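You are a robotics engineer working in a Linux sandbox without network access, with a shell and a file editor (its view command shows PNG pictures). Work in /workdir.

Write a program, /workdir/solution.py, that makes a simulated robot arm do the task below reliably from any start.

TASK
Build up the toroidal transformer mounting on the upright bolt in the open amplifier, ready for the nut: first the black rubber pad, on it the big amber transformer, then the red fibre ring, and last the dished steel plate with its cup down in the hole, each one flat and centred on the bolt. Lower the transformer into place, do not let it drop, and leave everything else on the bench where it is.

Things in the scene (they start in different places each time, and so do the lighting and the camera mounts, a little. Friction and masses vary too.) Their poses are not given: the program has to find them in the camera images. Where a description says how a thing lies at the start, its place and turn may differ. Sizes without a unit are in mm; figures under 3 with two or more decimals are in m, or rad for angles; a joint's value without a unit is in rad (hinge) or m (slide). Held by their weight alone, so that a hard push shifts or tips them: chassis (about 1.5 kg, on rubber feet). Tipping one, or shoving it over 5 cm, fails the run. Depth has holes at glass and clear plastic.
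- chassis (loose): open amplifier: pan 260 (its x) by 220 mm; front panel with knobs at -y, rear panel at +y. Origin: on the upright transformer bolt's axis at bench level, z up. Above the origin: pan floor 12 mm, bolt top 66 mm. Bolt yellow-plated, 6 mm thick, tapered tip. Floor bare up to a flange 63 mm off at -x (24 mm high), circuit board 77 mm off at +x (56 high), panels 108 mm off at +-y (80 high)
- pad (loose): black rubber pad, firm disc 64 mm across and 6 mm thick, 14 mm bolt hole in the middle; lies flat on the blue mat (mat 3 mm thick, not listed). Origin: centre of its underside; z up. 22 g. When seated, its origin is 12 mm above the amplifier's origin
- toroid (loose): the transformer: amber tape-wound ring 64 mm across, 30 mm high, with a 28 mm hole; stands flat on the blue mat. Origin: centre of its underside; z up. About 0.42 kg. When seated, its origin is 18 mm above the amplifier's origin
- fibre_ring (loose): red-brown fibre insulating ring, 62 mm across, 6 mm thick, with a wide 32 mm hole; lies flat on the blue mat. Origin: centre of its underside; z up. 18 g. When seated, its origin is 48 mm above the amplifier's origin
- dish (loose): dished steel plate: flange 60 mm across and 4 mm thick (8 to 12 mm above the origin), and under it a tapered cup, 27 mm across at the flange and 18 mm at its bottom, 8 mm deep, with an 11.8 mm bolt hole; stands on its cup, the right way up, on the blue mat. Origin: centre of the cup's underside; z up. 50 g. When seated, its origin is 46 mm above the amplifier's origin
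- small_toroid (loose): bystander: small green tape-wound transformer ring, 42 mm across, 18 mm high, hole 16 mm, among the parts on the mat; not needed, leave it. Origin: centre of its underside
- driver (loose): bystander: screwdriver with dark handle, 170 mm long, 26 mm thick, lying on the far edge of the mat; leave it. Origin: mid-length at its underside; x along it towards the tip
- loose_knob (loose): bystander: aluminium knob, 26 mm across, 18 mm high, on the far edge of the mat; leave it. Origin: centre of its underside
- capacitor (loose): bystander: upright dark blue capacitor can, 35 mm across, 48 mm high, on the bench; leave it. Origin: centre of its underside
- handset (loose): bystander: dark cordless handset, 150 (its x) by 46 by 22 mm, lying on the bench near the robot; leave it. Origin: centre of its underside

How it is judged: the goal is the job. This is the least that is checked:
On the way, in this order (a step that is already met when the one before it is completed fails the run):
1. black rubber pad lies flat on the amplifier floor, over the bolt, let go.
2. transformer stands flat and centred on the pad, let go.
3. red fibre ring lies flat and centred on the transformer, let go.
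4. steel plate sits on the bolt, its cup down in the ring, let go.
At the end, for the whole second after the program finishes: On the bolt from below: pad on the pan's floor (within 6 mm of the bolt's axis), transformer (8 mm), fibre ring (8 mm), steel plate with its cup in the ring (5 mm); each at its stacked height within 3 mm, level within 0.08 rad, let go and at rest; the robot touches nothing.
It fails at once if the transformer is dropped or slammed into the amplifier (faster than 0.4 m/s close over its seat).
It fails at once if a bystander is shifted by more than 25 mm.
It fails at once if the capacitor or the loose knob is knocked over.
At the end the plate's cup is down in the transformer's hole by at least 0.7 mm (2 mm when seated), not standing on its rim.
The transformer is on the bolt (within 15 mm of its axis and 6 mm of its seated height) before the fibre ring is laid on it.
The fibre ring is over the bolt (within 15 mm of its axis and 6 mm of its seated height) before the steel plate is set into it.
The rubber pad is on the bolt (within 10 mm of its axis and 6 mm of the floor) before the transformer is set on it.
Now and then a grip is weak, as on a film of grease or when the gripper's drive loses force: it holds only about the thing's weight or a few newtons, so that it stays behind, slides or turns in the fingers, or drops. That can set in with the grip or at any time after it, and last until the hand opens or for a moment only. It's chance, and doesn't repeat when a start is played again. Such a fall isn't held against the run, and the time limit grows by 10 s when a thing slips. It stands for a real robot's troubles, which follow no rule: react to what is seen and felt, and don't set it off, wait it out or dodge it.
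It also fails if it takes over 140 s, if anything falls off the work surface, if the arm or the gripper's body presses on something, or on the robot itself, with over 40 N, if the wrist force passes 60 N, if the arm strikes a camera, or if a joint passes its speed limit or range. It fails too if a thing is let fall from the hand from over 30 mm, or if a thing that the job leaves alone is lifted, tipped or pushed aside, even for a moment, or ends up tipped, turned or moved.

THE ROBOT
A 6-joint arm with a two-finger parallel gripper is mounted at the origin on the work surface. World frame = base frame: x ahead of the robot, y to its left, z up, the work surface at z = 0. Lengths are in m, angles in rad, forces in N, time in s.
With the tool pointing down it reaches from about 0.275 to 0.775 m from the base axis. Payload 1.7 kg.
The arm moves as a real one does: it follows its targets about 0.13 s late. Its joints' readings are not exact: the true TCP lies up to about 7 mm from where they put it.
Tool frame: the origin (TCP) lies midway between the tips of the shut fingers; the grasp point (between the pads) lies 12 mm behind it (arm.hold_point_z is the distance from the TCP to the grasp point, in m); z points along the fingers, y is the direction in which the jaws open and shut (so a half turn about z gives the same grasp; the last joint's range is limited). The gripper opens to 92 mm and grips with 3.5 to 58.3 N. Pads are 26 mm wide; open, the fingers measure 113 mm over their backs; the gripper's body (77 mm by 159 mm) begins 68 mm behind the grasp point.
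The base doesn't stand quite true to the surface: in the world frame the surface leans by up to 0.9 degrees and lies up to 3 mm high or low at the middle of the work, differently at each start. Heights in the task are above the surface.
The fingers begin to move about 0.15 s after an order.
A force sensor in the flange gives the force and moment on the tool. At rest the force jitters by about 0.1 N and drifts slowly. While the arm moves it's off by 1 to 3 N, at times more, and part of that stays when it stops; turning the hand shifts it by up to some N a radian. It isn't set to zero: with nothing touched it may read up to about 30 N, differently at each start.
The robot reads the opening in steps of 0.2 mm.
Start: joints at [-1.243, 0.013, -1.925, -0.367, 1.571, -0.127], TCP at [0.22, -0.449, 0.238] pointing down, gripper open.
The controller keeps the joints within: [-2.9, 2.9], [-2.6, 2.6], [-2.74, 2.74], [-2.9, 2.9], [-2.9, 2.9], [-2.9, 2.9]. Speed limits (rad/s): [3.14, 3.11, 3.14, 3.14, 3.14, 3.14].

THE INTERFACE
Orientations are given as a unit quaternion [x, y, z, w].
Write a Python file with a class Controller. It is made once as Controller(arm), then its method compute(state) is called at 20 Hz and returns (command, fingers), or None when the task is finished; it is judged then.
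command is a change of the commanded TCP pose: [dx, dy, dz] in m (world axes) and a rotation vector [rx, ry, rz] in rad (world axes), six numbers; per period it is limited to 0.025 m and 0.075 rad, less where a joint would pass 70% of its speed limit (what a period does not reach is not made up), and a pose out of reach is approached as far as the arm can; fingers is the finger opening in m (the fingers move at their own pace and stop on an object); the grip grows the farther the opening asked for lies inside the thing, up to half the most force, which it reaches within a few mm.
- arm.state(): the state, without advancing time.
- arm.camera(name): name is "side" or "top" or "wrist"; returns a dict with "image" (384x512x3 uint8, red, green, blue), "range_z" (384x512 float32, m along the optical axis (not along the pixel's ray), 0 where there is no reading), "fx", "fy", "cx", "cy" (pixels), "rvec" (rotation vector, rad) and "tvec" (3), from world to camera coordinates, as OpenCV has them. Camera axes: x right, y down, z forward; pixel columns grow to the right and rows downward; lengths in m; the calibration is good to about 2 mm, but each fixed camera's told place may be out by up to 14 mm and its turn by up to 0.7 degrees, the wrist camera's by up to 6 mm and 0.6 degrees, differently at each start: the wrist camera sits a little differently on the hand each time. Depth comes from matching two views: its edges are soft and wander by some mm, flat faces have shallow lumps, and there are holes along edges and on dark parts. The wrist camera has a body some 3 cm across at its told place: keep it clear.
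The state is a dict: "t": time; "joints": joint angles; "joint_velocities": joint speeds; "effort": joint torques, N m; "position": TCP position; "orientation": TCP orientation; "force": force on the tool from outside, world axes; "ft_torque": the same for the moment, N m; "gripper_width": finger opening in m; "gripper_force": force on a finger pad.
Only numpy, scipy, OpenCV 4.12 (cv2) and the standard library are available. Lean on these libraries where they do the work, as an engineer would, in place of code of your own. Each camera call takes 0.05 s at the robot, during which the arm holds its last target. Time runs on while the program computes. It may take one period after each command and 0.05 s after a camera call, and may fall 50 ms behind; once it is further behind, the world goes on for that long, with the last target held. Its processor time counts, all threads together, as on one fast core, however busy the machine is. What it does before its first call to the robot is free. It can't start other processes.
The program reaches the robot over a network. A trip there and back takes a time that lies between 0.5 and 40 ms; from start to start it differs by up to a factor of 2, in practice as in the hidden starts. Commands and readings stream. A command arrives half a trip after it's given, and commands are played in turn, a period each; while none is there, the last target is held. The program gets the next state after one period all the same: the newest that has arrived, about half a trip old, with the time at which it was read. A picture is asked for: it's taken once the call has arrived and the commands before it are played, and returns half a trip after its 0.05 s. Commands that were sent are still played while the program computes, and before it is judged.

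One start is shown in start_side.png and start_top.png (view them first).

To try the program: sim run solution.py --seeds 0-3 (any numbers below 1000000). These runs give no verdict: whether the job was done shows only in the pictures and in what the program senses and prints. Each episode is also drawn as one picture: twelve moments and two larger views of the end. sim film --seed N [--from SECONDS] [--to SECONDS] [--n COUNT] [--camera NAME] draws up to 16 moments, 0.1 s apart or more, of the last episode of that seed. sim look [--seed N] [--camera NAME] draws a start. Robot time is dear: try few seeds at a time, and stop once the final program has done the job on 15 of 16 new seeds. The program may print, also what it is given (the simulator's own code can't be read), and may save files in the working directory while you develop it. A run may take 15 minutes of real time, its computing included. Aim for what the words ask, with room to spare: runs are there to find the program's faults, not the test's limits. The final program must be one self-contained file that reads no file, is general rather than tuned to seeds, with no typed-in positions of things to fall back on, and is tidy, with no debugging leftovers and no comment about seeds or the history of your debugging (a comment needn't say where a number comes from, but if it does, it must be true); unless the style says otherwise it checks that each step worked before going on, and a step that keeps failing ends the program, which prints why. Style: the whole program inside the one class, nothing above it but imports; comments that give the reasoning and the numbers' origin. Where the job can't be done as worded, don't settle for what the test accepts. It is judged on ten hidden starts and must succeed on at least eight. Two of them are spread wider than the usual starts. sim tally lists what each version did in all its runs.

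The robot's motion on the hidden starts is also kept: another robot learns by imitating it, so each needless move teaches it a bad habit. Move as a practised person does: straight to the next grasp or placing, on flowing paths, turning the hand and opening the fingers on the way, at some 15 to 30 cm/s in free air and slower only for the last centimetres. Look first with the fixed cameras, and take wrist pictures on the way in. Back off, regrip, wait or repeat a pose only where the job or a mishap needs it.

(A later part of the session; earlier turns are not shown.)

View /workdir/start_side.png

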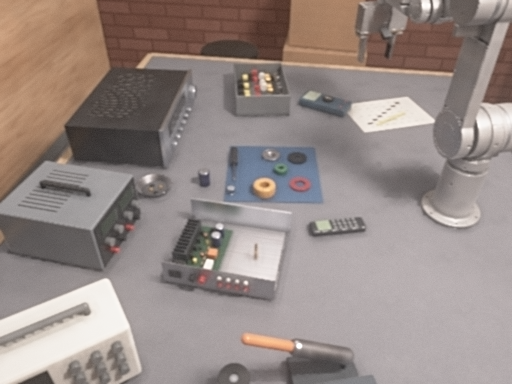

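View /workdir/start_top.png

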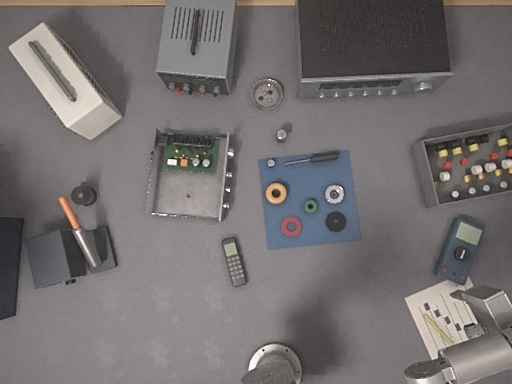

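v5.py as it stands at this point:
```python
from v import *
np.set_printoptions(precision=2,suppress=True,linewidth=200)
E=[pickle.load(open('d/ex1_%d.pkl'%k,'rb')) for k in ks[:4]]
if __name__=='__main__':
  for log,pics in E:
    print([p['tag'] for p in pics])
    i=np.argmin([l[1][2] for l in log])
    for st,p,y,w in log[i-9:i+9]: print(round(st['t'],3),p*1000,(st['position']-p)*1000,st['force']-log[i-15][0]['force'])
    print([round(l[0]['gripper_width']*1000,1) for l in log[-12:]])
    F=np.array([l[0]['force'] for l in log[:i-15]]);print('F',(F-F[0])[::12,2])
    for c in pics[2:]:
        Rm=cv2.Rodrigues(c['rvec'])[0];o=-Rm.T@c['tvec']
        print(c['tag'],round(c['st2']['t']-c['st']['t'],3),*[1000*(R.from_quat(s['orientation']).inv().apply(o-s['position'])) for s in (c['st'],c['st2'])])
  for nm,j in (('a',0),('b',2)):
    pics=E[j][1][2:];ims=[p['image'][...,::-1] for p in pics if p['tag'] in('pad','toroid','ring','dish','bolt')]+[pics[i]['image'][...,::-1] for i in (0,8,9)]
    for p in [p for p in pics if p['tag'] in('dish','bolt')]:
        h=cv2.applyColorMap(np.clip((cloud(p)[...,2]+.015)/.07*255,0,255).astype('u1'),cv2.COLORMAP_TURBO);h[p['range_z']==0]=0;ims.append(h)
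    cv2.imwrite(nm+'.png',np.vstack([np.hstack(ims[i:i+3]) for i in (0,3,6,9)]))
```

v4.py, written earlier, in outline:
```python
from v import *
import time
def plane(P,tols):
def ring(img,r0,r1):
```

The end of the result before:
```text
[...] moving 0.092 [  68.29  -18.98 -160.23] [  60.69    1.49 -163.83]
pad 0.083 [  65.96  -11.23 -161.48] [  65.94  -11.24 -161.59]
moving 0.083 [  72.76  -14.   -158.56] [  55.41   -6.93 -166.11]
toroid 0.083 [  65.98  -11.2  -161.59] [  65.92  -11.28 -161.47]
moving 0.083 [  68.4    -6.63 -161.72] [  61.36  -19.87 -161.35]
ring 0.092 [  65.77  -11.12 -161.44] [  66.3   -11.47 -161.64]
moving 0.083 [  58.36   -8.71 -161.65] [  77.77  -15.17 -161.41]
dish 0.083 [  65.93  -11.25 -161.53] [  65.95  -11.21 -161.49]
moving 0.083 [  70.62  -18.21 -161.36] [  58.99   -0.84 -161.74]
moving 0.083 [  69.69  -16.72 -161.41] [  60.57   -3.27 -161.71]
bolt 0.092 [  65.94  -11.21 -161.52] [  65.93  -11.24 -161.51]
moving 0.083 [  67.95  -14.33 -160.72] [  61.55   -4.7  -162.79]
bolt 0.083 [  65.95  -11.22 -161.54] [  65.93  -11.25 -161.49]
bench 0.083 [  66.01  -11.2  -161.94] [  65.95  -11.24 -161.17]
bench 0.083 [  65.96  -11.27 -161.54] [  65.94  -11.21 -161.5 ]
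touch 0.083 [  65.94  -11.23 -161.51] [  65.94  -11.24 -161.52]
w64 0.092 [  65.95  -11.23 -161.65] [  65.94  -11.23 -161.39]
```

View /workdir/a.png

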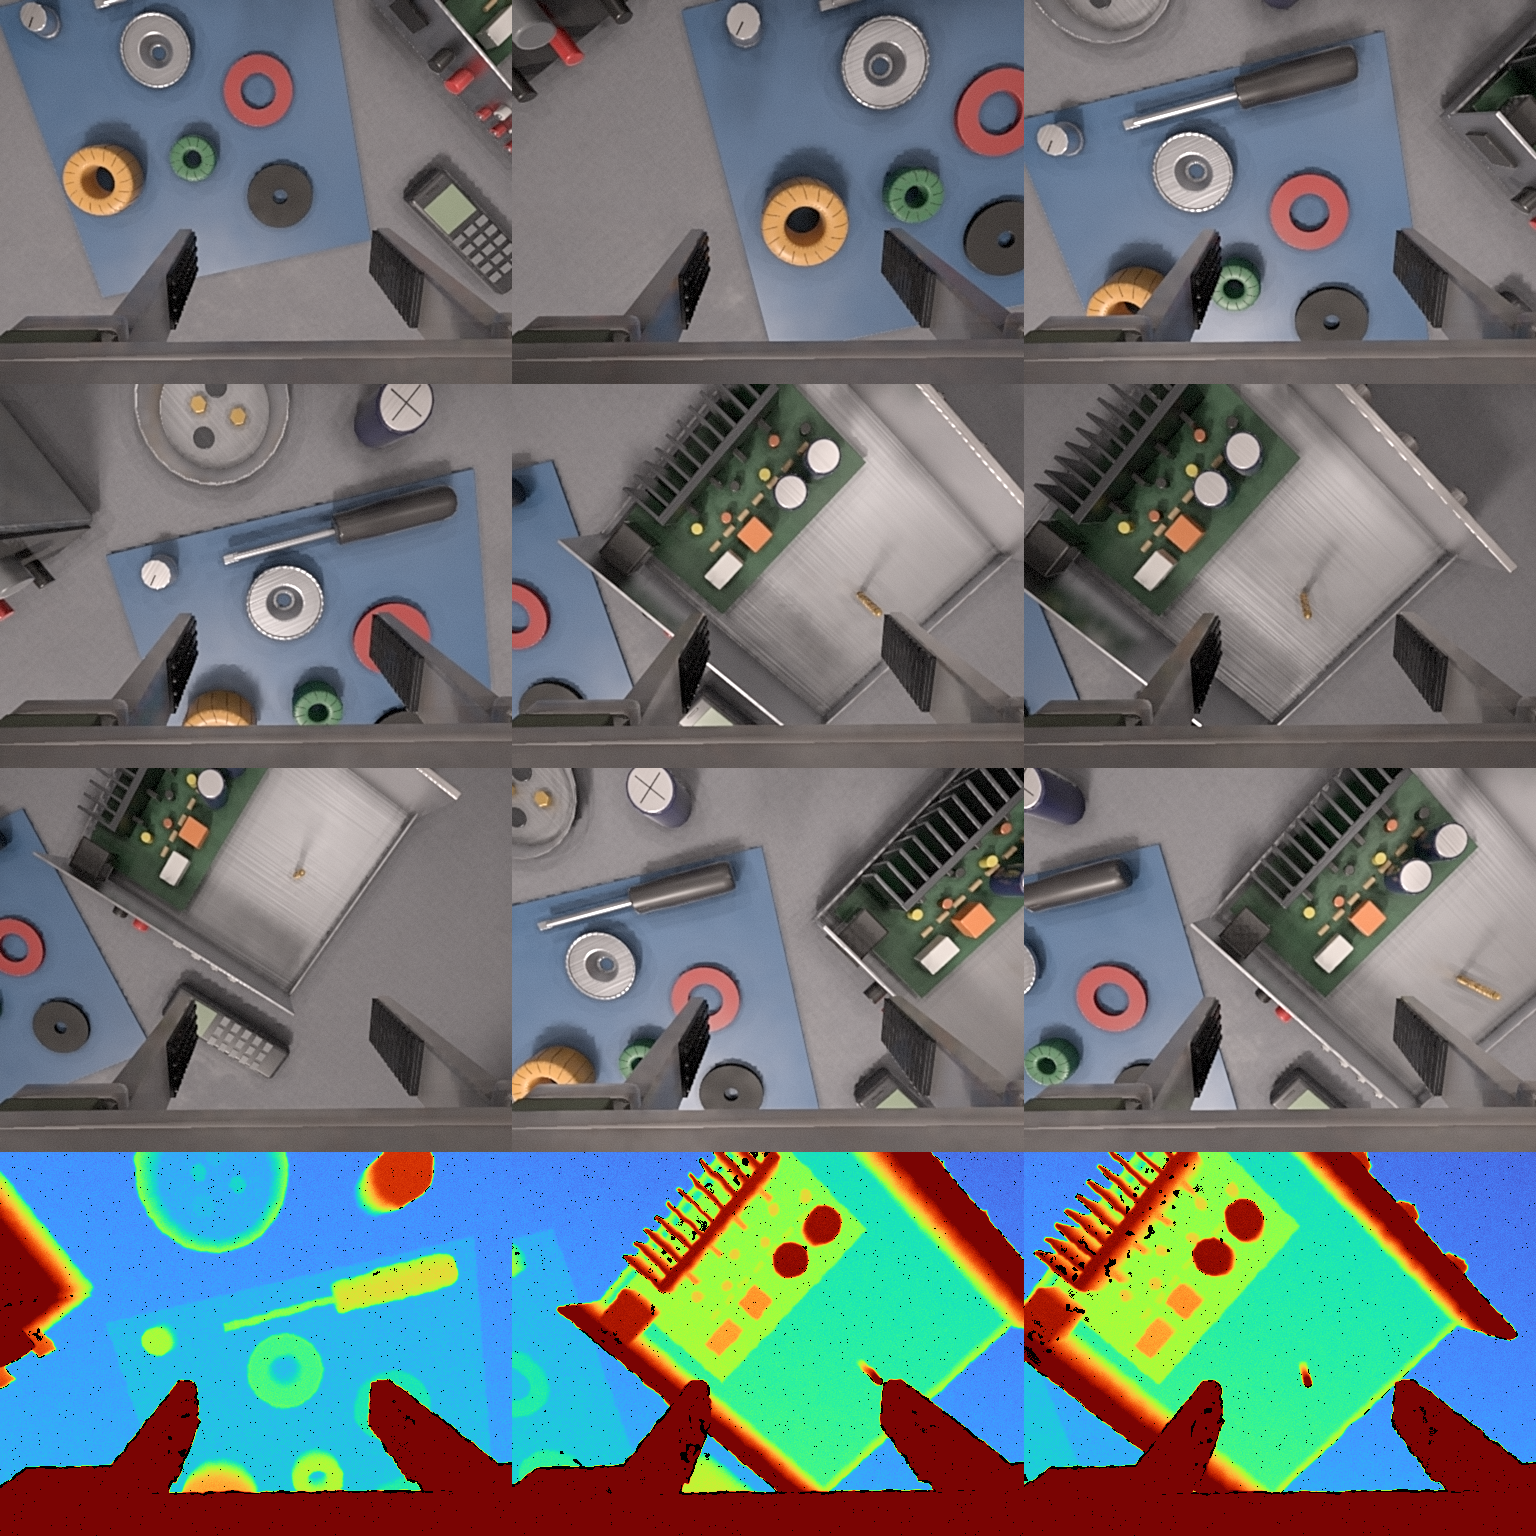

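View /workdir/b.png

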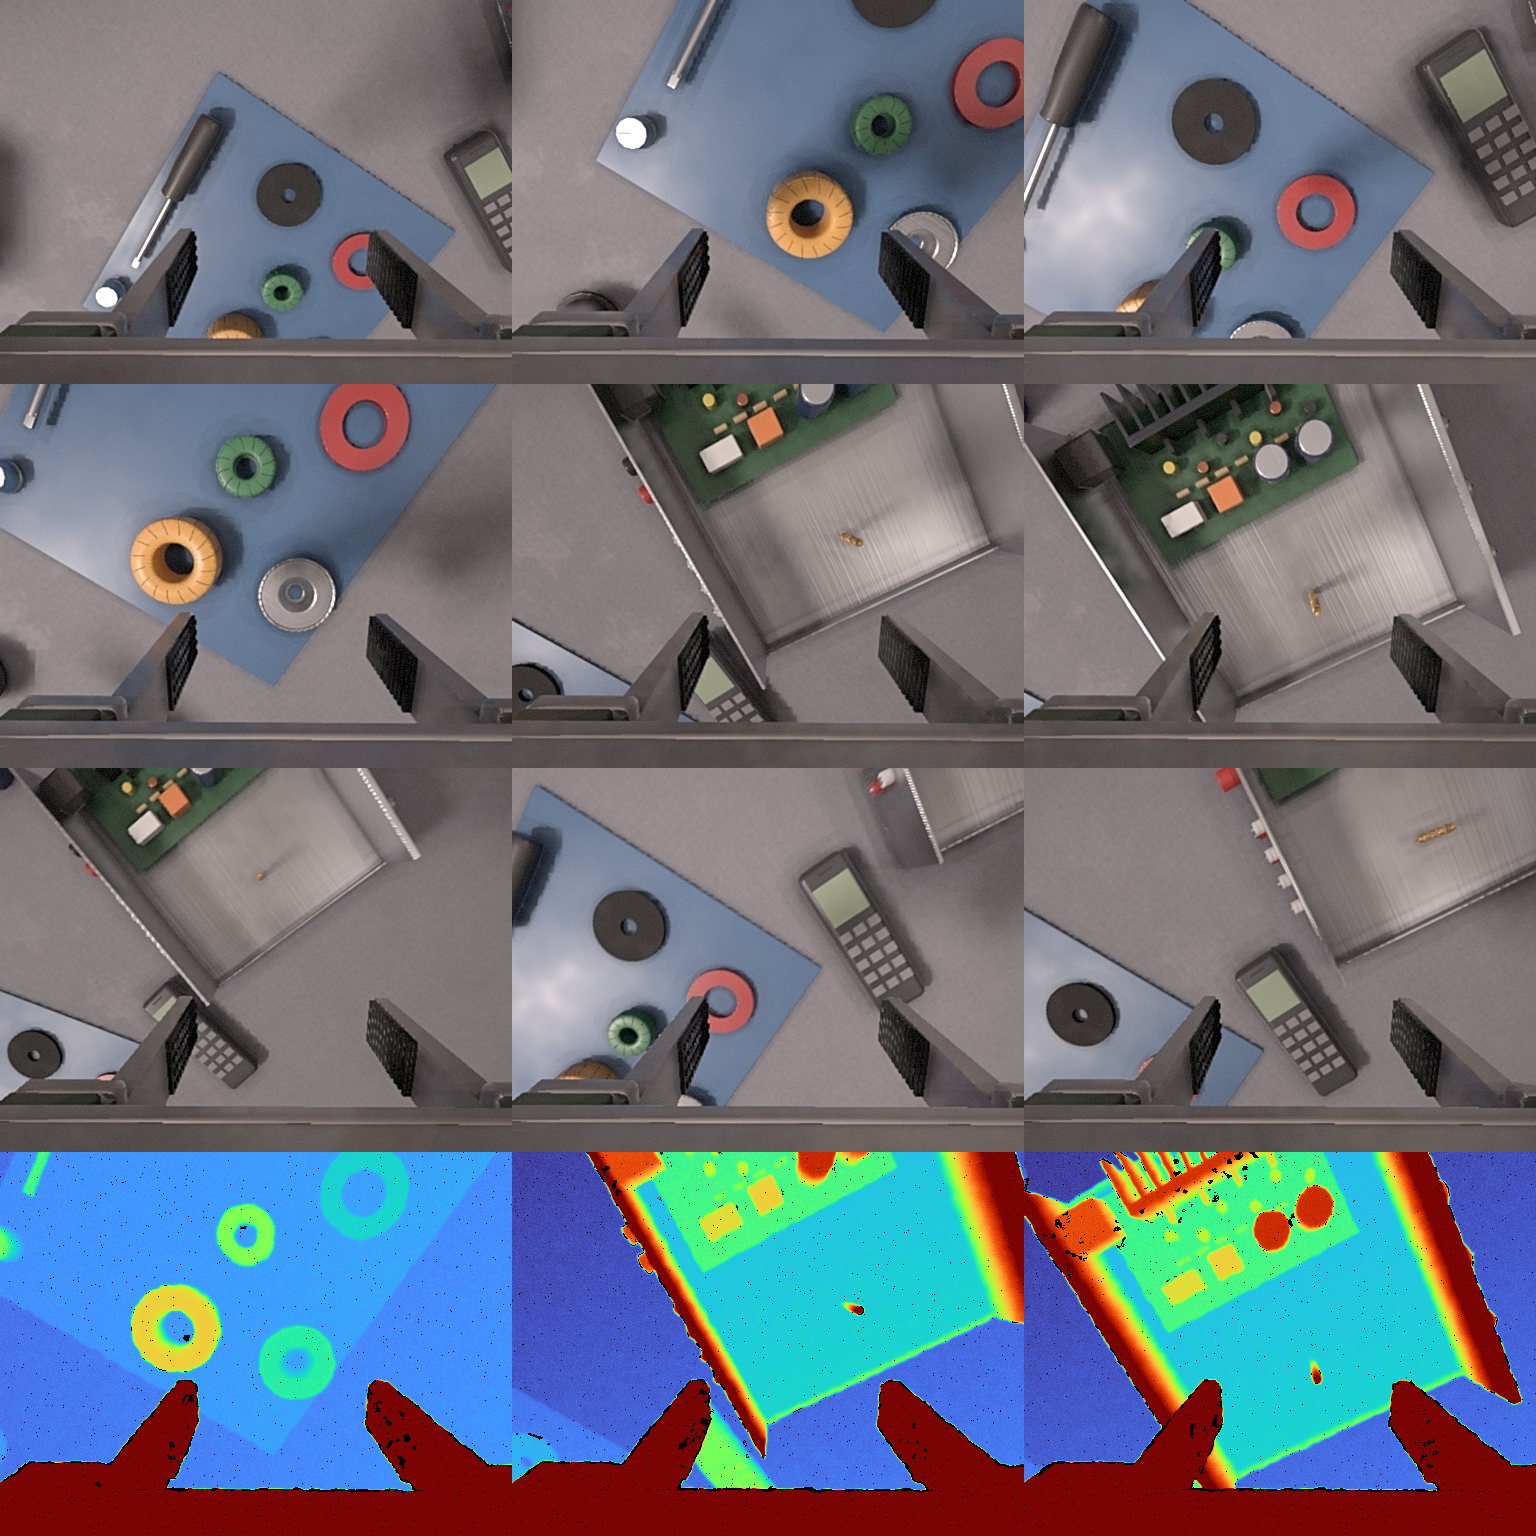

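```bash
cd /workdir; cat > v6.py <<'E'
from v5 import *
from v4 import plane
from scipy.optimize import least_squares
np.set_printoptions(precision=3,suppress=True,linewidth=200)
S=[l[0] for log,_ in E for l in log]
q=np.array([s['joints'] for s in S]);p=np.array([s['position'] for s in S])
r=p[:,0]*np.cos(q[:,0])+p[:,1]*np.sin(q[:,0]);t=-p[:,0]*np.sin(q[:,0])+p[:,1]*np.cos(q[:,0]);print('lat',t.mean(),t.std(),q.min(0),q.max(0))
for sg in(1,-1):
    a=q[:,1];b=q[:,1]+sg*q[:,2];A=np.c_[np.sin(a),np.cos(a),np.sin(b),np.cos(b),a*0+1]
    for y in(r,p[:,2]):
        co=np.linalg.lstsq(A,y,rcond=None)[0];print(sg,co*1000,(A@co-y).std())
def cal(c):
    st=c['st'];Rt=R.from_quat(st['orientation']).as_matrix()
    P=(cloud(c)-st['position'])@Rt*1000;hw=st['gripper_width']*500
    m=((c['range_z']>0)&(P[...,2]<10)).astype('u1')
    m=cv2.erode(cv2.morphologyEx(m,cv2.MORPH_CLOSE,np.ones((9,9))),np.ones((5,5)))&m
    Q=P[m>0];Q=Q[(Q[:,2]>-78)&(Q[:,2]<-10)]
    x0=np.percentile(Q[:,0],85)
    I=Q[(Q[:,0]<x0-4)&(Q[:,0]>x0-20)]
    s=np.sign(I[:,1])
    def f(p):
        y0,a,h,stp,zs,dz=p
        return y0+a*I[:,2]+s*(h+stp*.5*(1-np.tanh((I[:,2]-zs-s*dz)/1.)))-I[:,1]
    r=least_squares(f,[0,0,hw,2,-50,0],loss='soft_l1',f_scale=.2)
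    y0,a=r.x[:2]
    yy=abs(Q[:,1]-y0-a*Q[:,2])-hw
    F=Q[(yy>4)&(yy<8)&(Q[:,0]>x0-3)]
    yi=abs(I[:,1]-y0-a*I[:,2])-hw
    led=[np.median(I[(abs(yi-1.3)<.7)&(s==k)&(abs(I[:,2]+49)<10),2]) for k in(-1,1)]
    return r.x*[1,57.3,1,1,1,1],np.median(F[:,0]),led
for log,pics in E:
    k,x0,led=cal(pics[1]);print('cal',k,x0,np.array(led));k2,x2,led=cal(pics[-1]);print('cal64',k2,x2,np.array(led))
    for c in pics[-4:]:
        st=c['st'];Rt=R.from_quat(st['orientation']).as_matrix()
        W=cloud(c)[c['range_z']>0]-np.r_[st['position'][:2],0];W=W[(np.hypot(W[:,0],W[:,1])<.08)&(W[:,2]<.012)]
        co=plane(W,(.004,.002,.001,.001));print('   ',c['tag'],'tcp z',round(st['position'][2]*1000,2),'plane',co*[57,57,1000],'corr(step=-50)',round(co[2]*1000+(k[4]+50),2),'tipdz',round(50*abs(co[:2]@Rt[:2,1]),2))
# lag
log=E[1][0];T=np.array([l[0]['t'] for l in log]);P=np.array([l[0]['position'] for l in log]);C=np.array([l[1] for l in log])
i=np.argmin(abs(C[:,2]-.06)+(T<10))
for j in range(i-9,i+8):print(round(T[j],3),C[j,2].round(4),P[j,2].round(4))
ims=[]
for log,pics in E:
  row=[]
  for c in pics[11:15]:
    b=np.r_[pics[0]['o']['bolt'][3][:2],.04];u=cv2.projectPoints(b[None],c['rvec'],c['tvec'],np.array([[c['fx'],0,c['cx']],[0,c['fy'],c['cy']],[0,0,1]]),None)[0].ravel()
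    row.append(cv2.resize(cv2.getRectSubPix(c['image'],(70,70),tuple(u))[...,::-1],None,fx=4,fy=4,interpolation=0))
  ims.append(np.hstack(row))
cv2.imwrite('a.png',np.vstack(ims))
E
python3 v6.py
```

View /workdir/a.png

```text
lat 0.06313379935189611 0.00022995544318517693 [-1.243 -0.482 -2.742 -1.706  1.567 -1.405] [ 0.578  0.888 -1.122 -0.367  1.571  1.278]
1 [-159.098  212.673  -38.429  292.321  366.654] 0.013056036263345248
1 [-358.699  -75.818 -108.93   132.443  223.605] 0.01842205291289624
-1 [314.647  -2.854 317.396  -0.834 198.686] 0.001569283478791436
-1 [ -0.88  313.032   3.381 312.779  35.088] 0.0013684304039184327
cal [  1.409  -0.837  46.102   2.689 -51.418   0.357] 9.615503080999959 [-51.529 -50.996]
cal64 [-11.093   1.905  58.307   2.    -51.955   0.   ] nan [nan nan]
    bench tcp z 66.17 plane [-0.555  0.975 -0.03 ] corr(step=-50) -1.45 tipdz 0.34
    bench tcp z 27.9 plane [-0.55   0.98   0.191] corr(step=-50) -1.23 tipdz 0.35
    touch tcp z 19.21 plane [-0.559  0.977  0.247] corr(step=-50) -1.17 tipdz 0.34
    w64 tcp z 38.0 plane [-0.54   0.969  0.133] corr(step=-50) -1.28 tipdz 0.34
cal [ -4.44   -0.582  45.853   2.828 -50.684  -0.071] 10.651618220534454 [-50.922 -50.84 ]
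cal64 [ -4.064  -0.24   32.05    2.602 -50.906  -0.026] 10.705220757265375 [-50.964 -50.934]
    bench tcp z 59.93 plane [-1.401 -0.609  0.926] corr(step=-50) 0.24 tipdz 0.38
    bench tcp z 21.05 plane [-1.411 -0.589  1.078] corr(step=-50) 0.39 tipdz 0.4
    touch tcp z -0.0 plane [-1.414 -0.583  1.153] corr(step=-50) 0.47 tipdz 0.41
    w64 tcp z 18.59 plane [-1.406 -0.592  1.098] corr(step=-50) 0.41 tipdz 0.4
cal [  0.94    0.029  46.178   2.659 -48.363  -0.414] 8.160659668815955 [-47.832 -48.578]
cal64 [  0.983   0.109  32.097   2.747 -48.607  -0.342] 8.29183530993314 [-48.233 -48.888]
    bench tcp z 74.54 plane [-0.76   0.307 -6.76 ] corr(step=-50) -5.12 tipdz 0.23
    bench tcp z 37.83 plane [-0.763  0.311 -6.426] corr(step=-50) -4.79 tipdz 0.22
    touch tcp z -4.81 plane [-0.77   0.305 -6.047] corr(step=-50) -4.41 tipdz 0.23
    w64 tcp z 13.43 plane [-0.771  0.313 -6.171] corr(step=-50) -4.53 tipdz 0.23
cal [  0.09   -0.391  46.035   2.63  -52.344   0.27 ] 13.131790684817766 [-52.454 -51.954]
cal64 [  0.447   0.143  30.251   4.306 -75.343  11.372] 87.11378635454162 [    nan -50.697]
    bench tcp z 62.67 plane [-0.012 -0.134 -6.048] corr(step=-50) -8.39 tipdz 0.08
    bench tcp z 23.86 plane [-0.007 -0.132 -5.775] corr(step=-50) -8.12 tipdz 0.08
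    touch tcp z -8.23 plane [ 0.007 -0.133 -5.594] corr(step=-50) -7.94 tipdz 0.09
    w64 tcp z 10.29 plane [ 0.001 -0.135 -5.694] corr(step=-50) -8.04 tipdz 0.09
13.792 0.11 0.1106
13.842 0.11 0.1108
13.892 0.1079 0.1109
13.942 0.1022 0.111
13.992 0.0942 0.1112
14.042 0.085 0.1106
14.092 0.0758 0.1097
14.142 0.0678 0.1068
14.192 0.0621 0.1004
14.242 0.06 0.0914
14.292 0.06 0.0814
14.342 0.06 0.0719
14.392 0.06 0.0642
14.442 0.06 0.0597
14.492 0.06 0.0585
14.542 0.06 0.0593
14.592 0.0591 0.0599
numpy/_core/fromnumeric.py:3860: RuntimeWarning: Mean of empty slice.
  return _methods._mean(a, axis=axis, dtype=dtype,
numpy/_core/_methods.py:144: RuntimeWarning: invalid value encountered in scalar divide
  ret = ret.dtype.type(ret / rcount)
```

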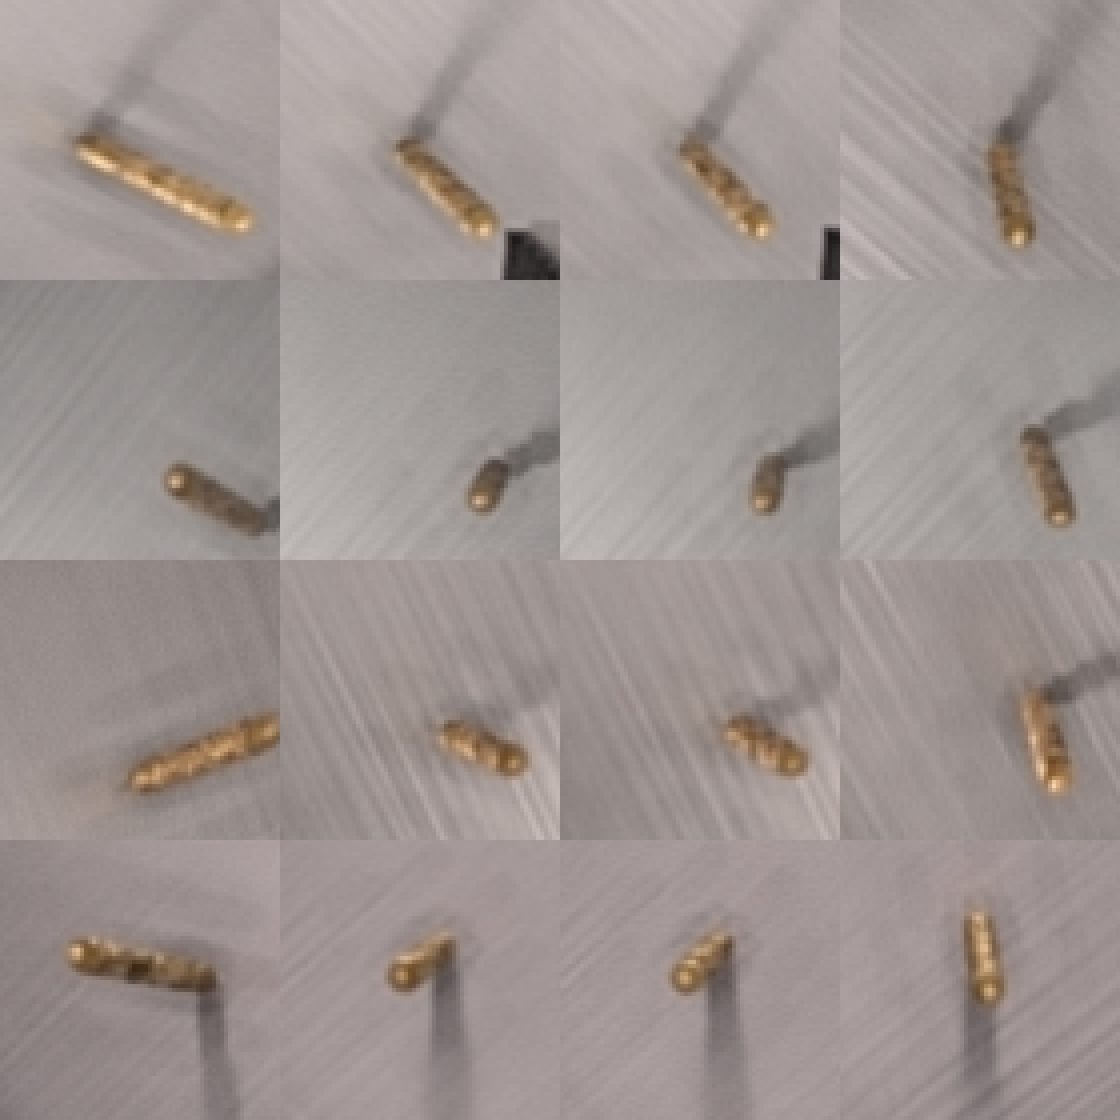

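```bash
cd /workdir; cat > v7.py <<'E'
from v5 import *
from v4 import plane
np.set_printoptions(precision=1,suppress=True,linewidth=220)
ims=[]
for log,pics in E:
  row=[]
  c=pics[1];W=cloud(c);print('white',np.median(c['image'][abs(W[...,2])<.015],0),np.median(pics[0]['image'].reshape(-1,3),0))
  for c in pics:
    if c['tag'] in('pad','toroid','ring','dish'):
        W=cloud(c);g=pics[0]['o'][c['tag']][3][:2].copy();ok=(c['range_z']>0)&(W[...,2]<.05)
        d=np.linalg.norm(W[...,:2]-g,axis=2);co=plane(W[ok&(d<.08)],(.004,.002,.001,.001));h=W[...,2]-W[...,:2]@co[:2]-co[2]
        for i in range(8): d=np.linalg.norm(W[...,:2]-g,axis=2);g=W[ok&(d<.04)&(h>(.02 if c['tag']=='toroid' else .004))][:,:2].mean(0)
        m=ok&(abs(d-.023)<.004)
        print(c['tag'],(g-pics[0]['o'][c['tag']][3][:2])*1000,np.percentile(c['image'][m],[5,50,95],axis=0).ravel(),h[m].std().round(5))
        if log is E[1][0]:print(np.array([np.median(h[ok&(abs(d-r/1000)<.0006)])*1000 for r in range(2,36)]))
        row.append(cv2.resize(c['image'][150:275,225:350,::-1],None,fx=3,fy=3,interpolation=2))
    if c['tag']=='bolt':
        W=cloud(c);m=(c['range_z']>.185)&(W[...,2]<.1);z=W[m][:,2];print('top',(np.percentile(z,99.5)-np.median(z[abs(z-.01)<.01]))*1000+12)
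  ims.append(np.hstack(row))
cv2.imwrite('a.png',np.vstack(ims))
E
python3 v7.py
```

View /workdir/a.png

```text
white [116. 110. 110.] [108. 106. 109.]
pad [-11.3  -1.4] [69.  64.  61.  75.  70.  67.  82.  76.  73.8] 0.00073
toroid [-14.2  -4.7] [183.  129.   71.2 218.  161.   99.  229.  174.  119. ] 0.00077
ring [-10.2  -2.3] [189.  91.  88. 193.  99.  96. 198. 112. 108.] 0.00068
dish [-14.2  -1.9] [172. 164. 162. 200. 191. 189. 234. 224. 222.] 0.00067
top 78.22018843323657
top 78.1510171252669
white [114. 108. 108.] [113. 111. 112.]
pad [  2.  -18.1] [68. 66. 66. 74. 71. 72. 79. 76. 77.] 0.00071
[0.1 0.3 0.6 0.6 1.4 2.5 5.3 5.8 6.  5.9 6.  5.8 6.  6.1 5.8 6.  5.8 5.9 5.9 5.9 5.9 5.8 5.8 5.8 5.9 6.  6.1 5.9 5.6 4.4 2.5 1.1 0.4 0.3]
toroid [ -0.8 -10.7] [155. 112.  67. 207. 153.  95. 223. 167. 107.] 0.00076
[-0.2  0.1 -0.  -0.   0.1  0.1 -0.   0.1  0.3  0.3  0.3  0.9 14.2 19.2 21.  26.7 29.  29.5 29.6 29.9 29.9 30.  29.8 29.7 29.6 29.2 28.9 25.7 22.1 12.7  1.2  0.4  0.3  0.2]
ring [ -1. -16.] [168.  89.  88. 182.  95.  94. 187. 102. 101.] 0.00066
[-0.1 -0.3 -0.1 -0.   0.1  0.1  0.1 -0.1  0.1  0.1  0.   0.2  0.4  0.9  2.9  5.2  5.9  6.   6.   6.   6.   6.   6.   5.9  6.   6.   6.   5.8  4.9  2.3  0.6  0.4  0.2  0.2]
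dish [ -2.3 -14.6] [139. 135. 134. 168. 163. 161. 176. 171. 169.] 0.00082
[ 1.   1.   1.2  1.5  2.1  2.5  2.8  3.6  5.1  6.7  8.   9.5 10.9 11.5 11.6 11.6 11.6 11.6 11.6 11.6 11.6 11.7 11.6 11.5 11.7 11.9 12.4 11.8  7.6  1.7  1.2  1.3  0.9  0.9]
top 80.12454376352689
top 75.60111893828491
white [114. 106. 107.] [113. 108. 110.]
pad [-17.6  -7.9] [55. 50. 48. 61. 56. 54. 68. 62. 60.] 0.00073
toroid [-13.4 -11. ] [143.  99.  55. 210. 151.  90. 238. 175. 111.] 0.00076
ring [-14.7  -5.7] [160.  64.  61. 189.  83.  80. 195.  93.  90.] 0.00066
dish [-15.5 -11.2] [109. 101.  98. 152. 142. 139. 175. 165. 162.] 0.00068
top 76.25634513936912
top 79.50311359660151
white [115. 112. 112.] [117. 115. 116.]
pad [-6.1 12.2] [49. 46. 44. 56. 53. 50. 62. 59. 56.] 0.00071
toroid [-4.  13.1] [190.  134.   72.4 222.  163.   97.  236.  176.  111. ] 0.00075
ring [-3.5  9.5] [170.  74.  71. 176.  79.  76. 181.  84.  81.] 0.00067
dish [-5.6  9.1] [158. 145. 145. 167. 154. 154. 180. 167. 168.] 0.00066
top 79.94634110907452
top 77.94945001923836
```

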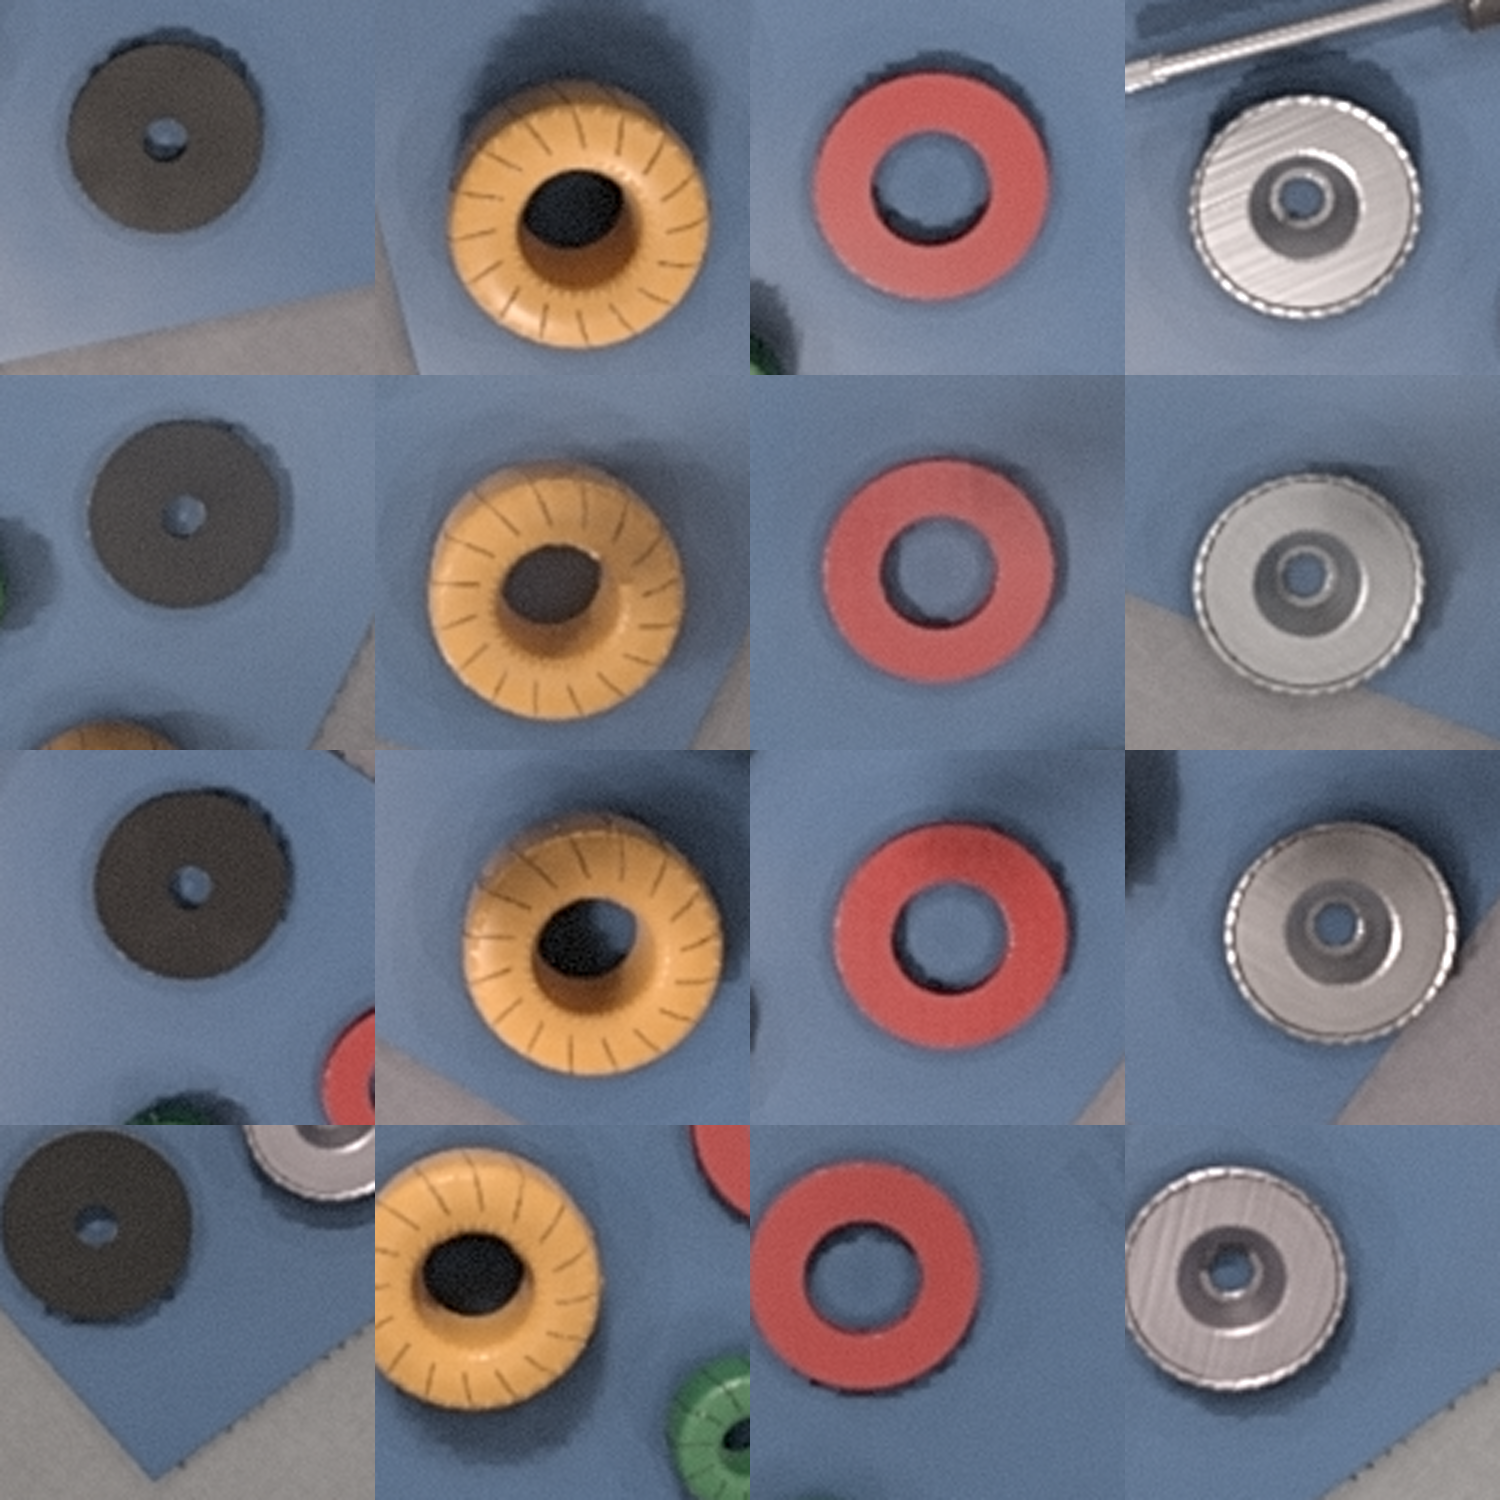

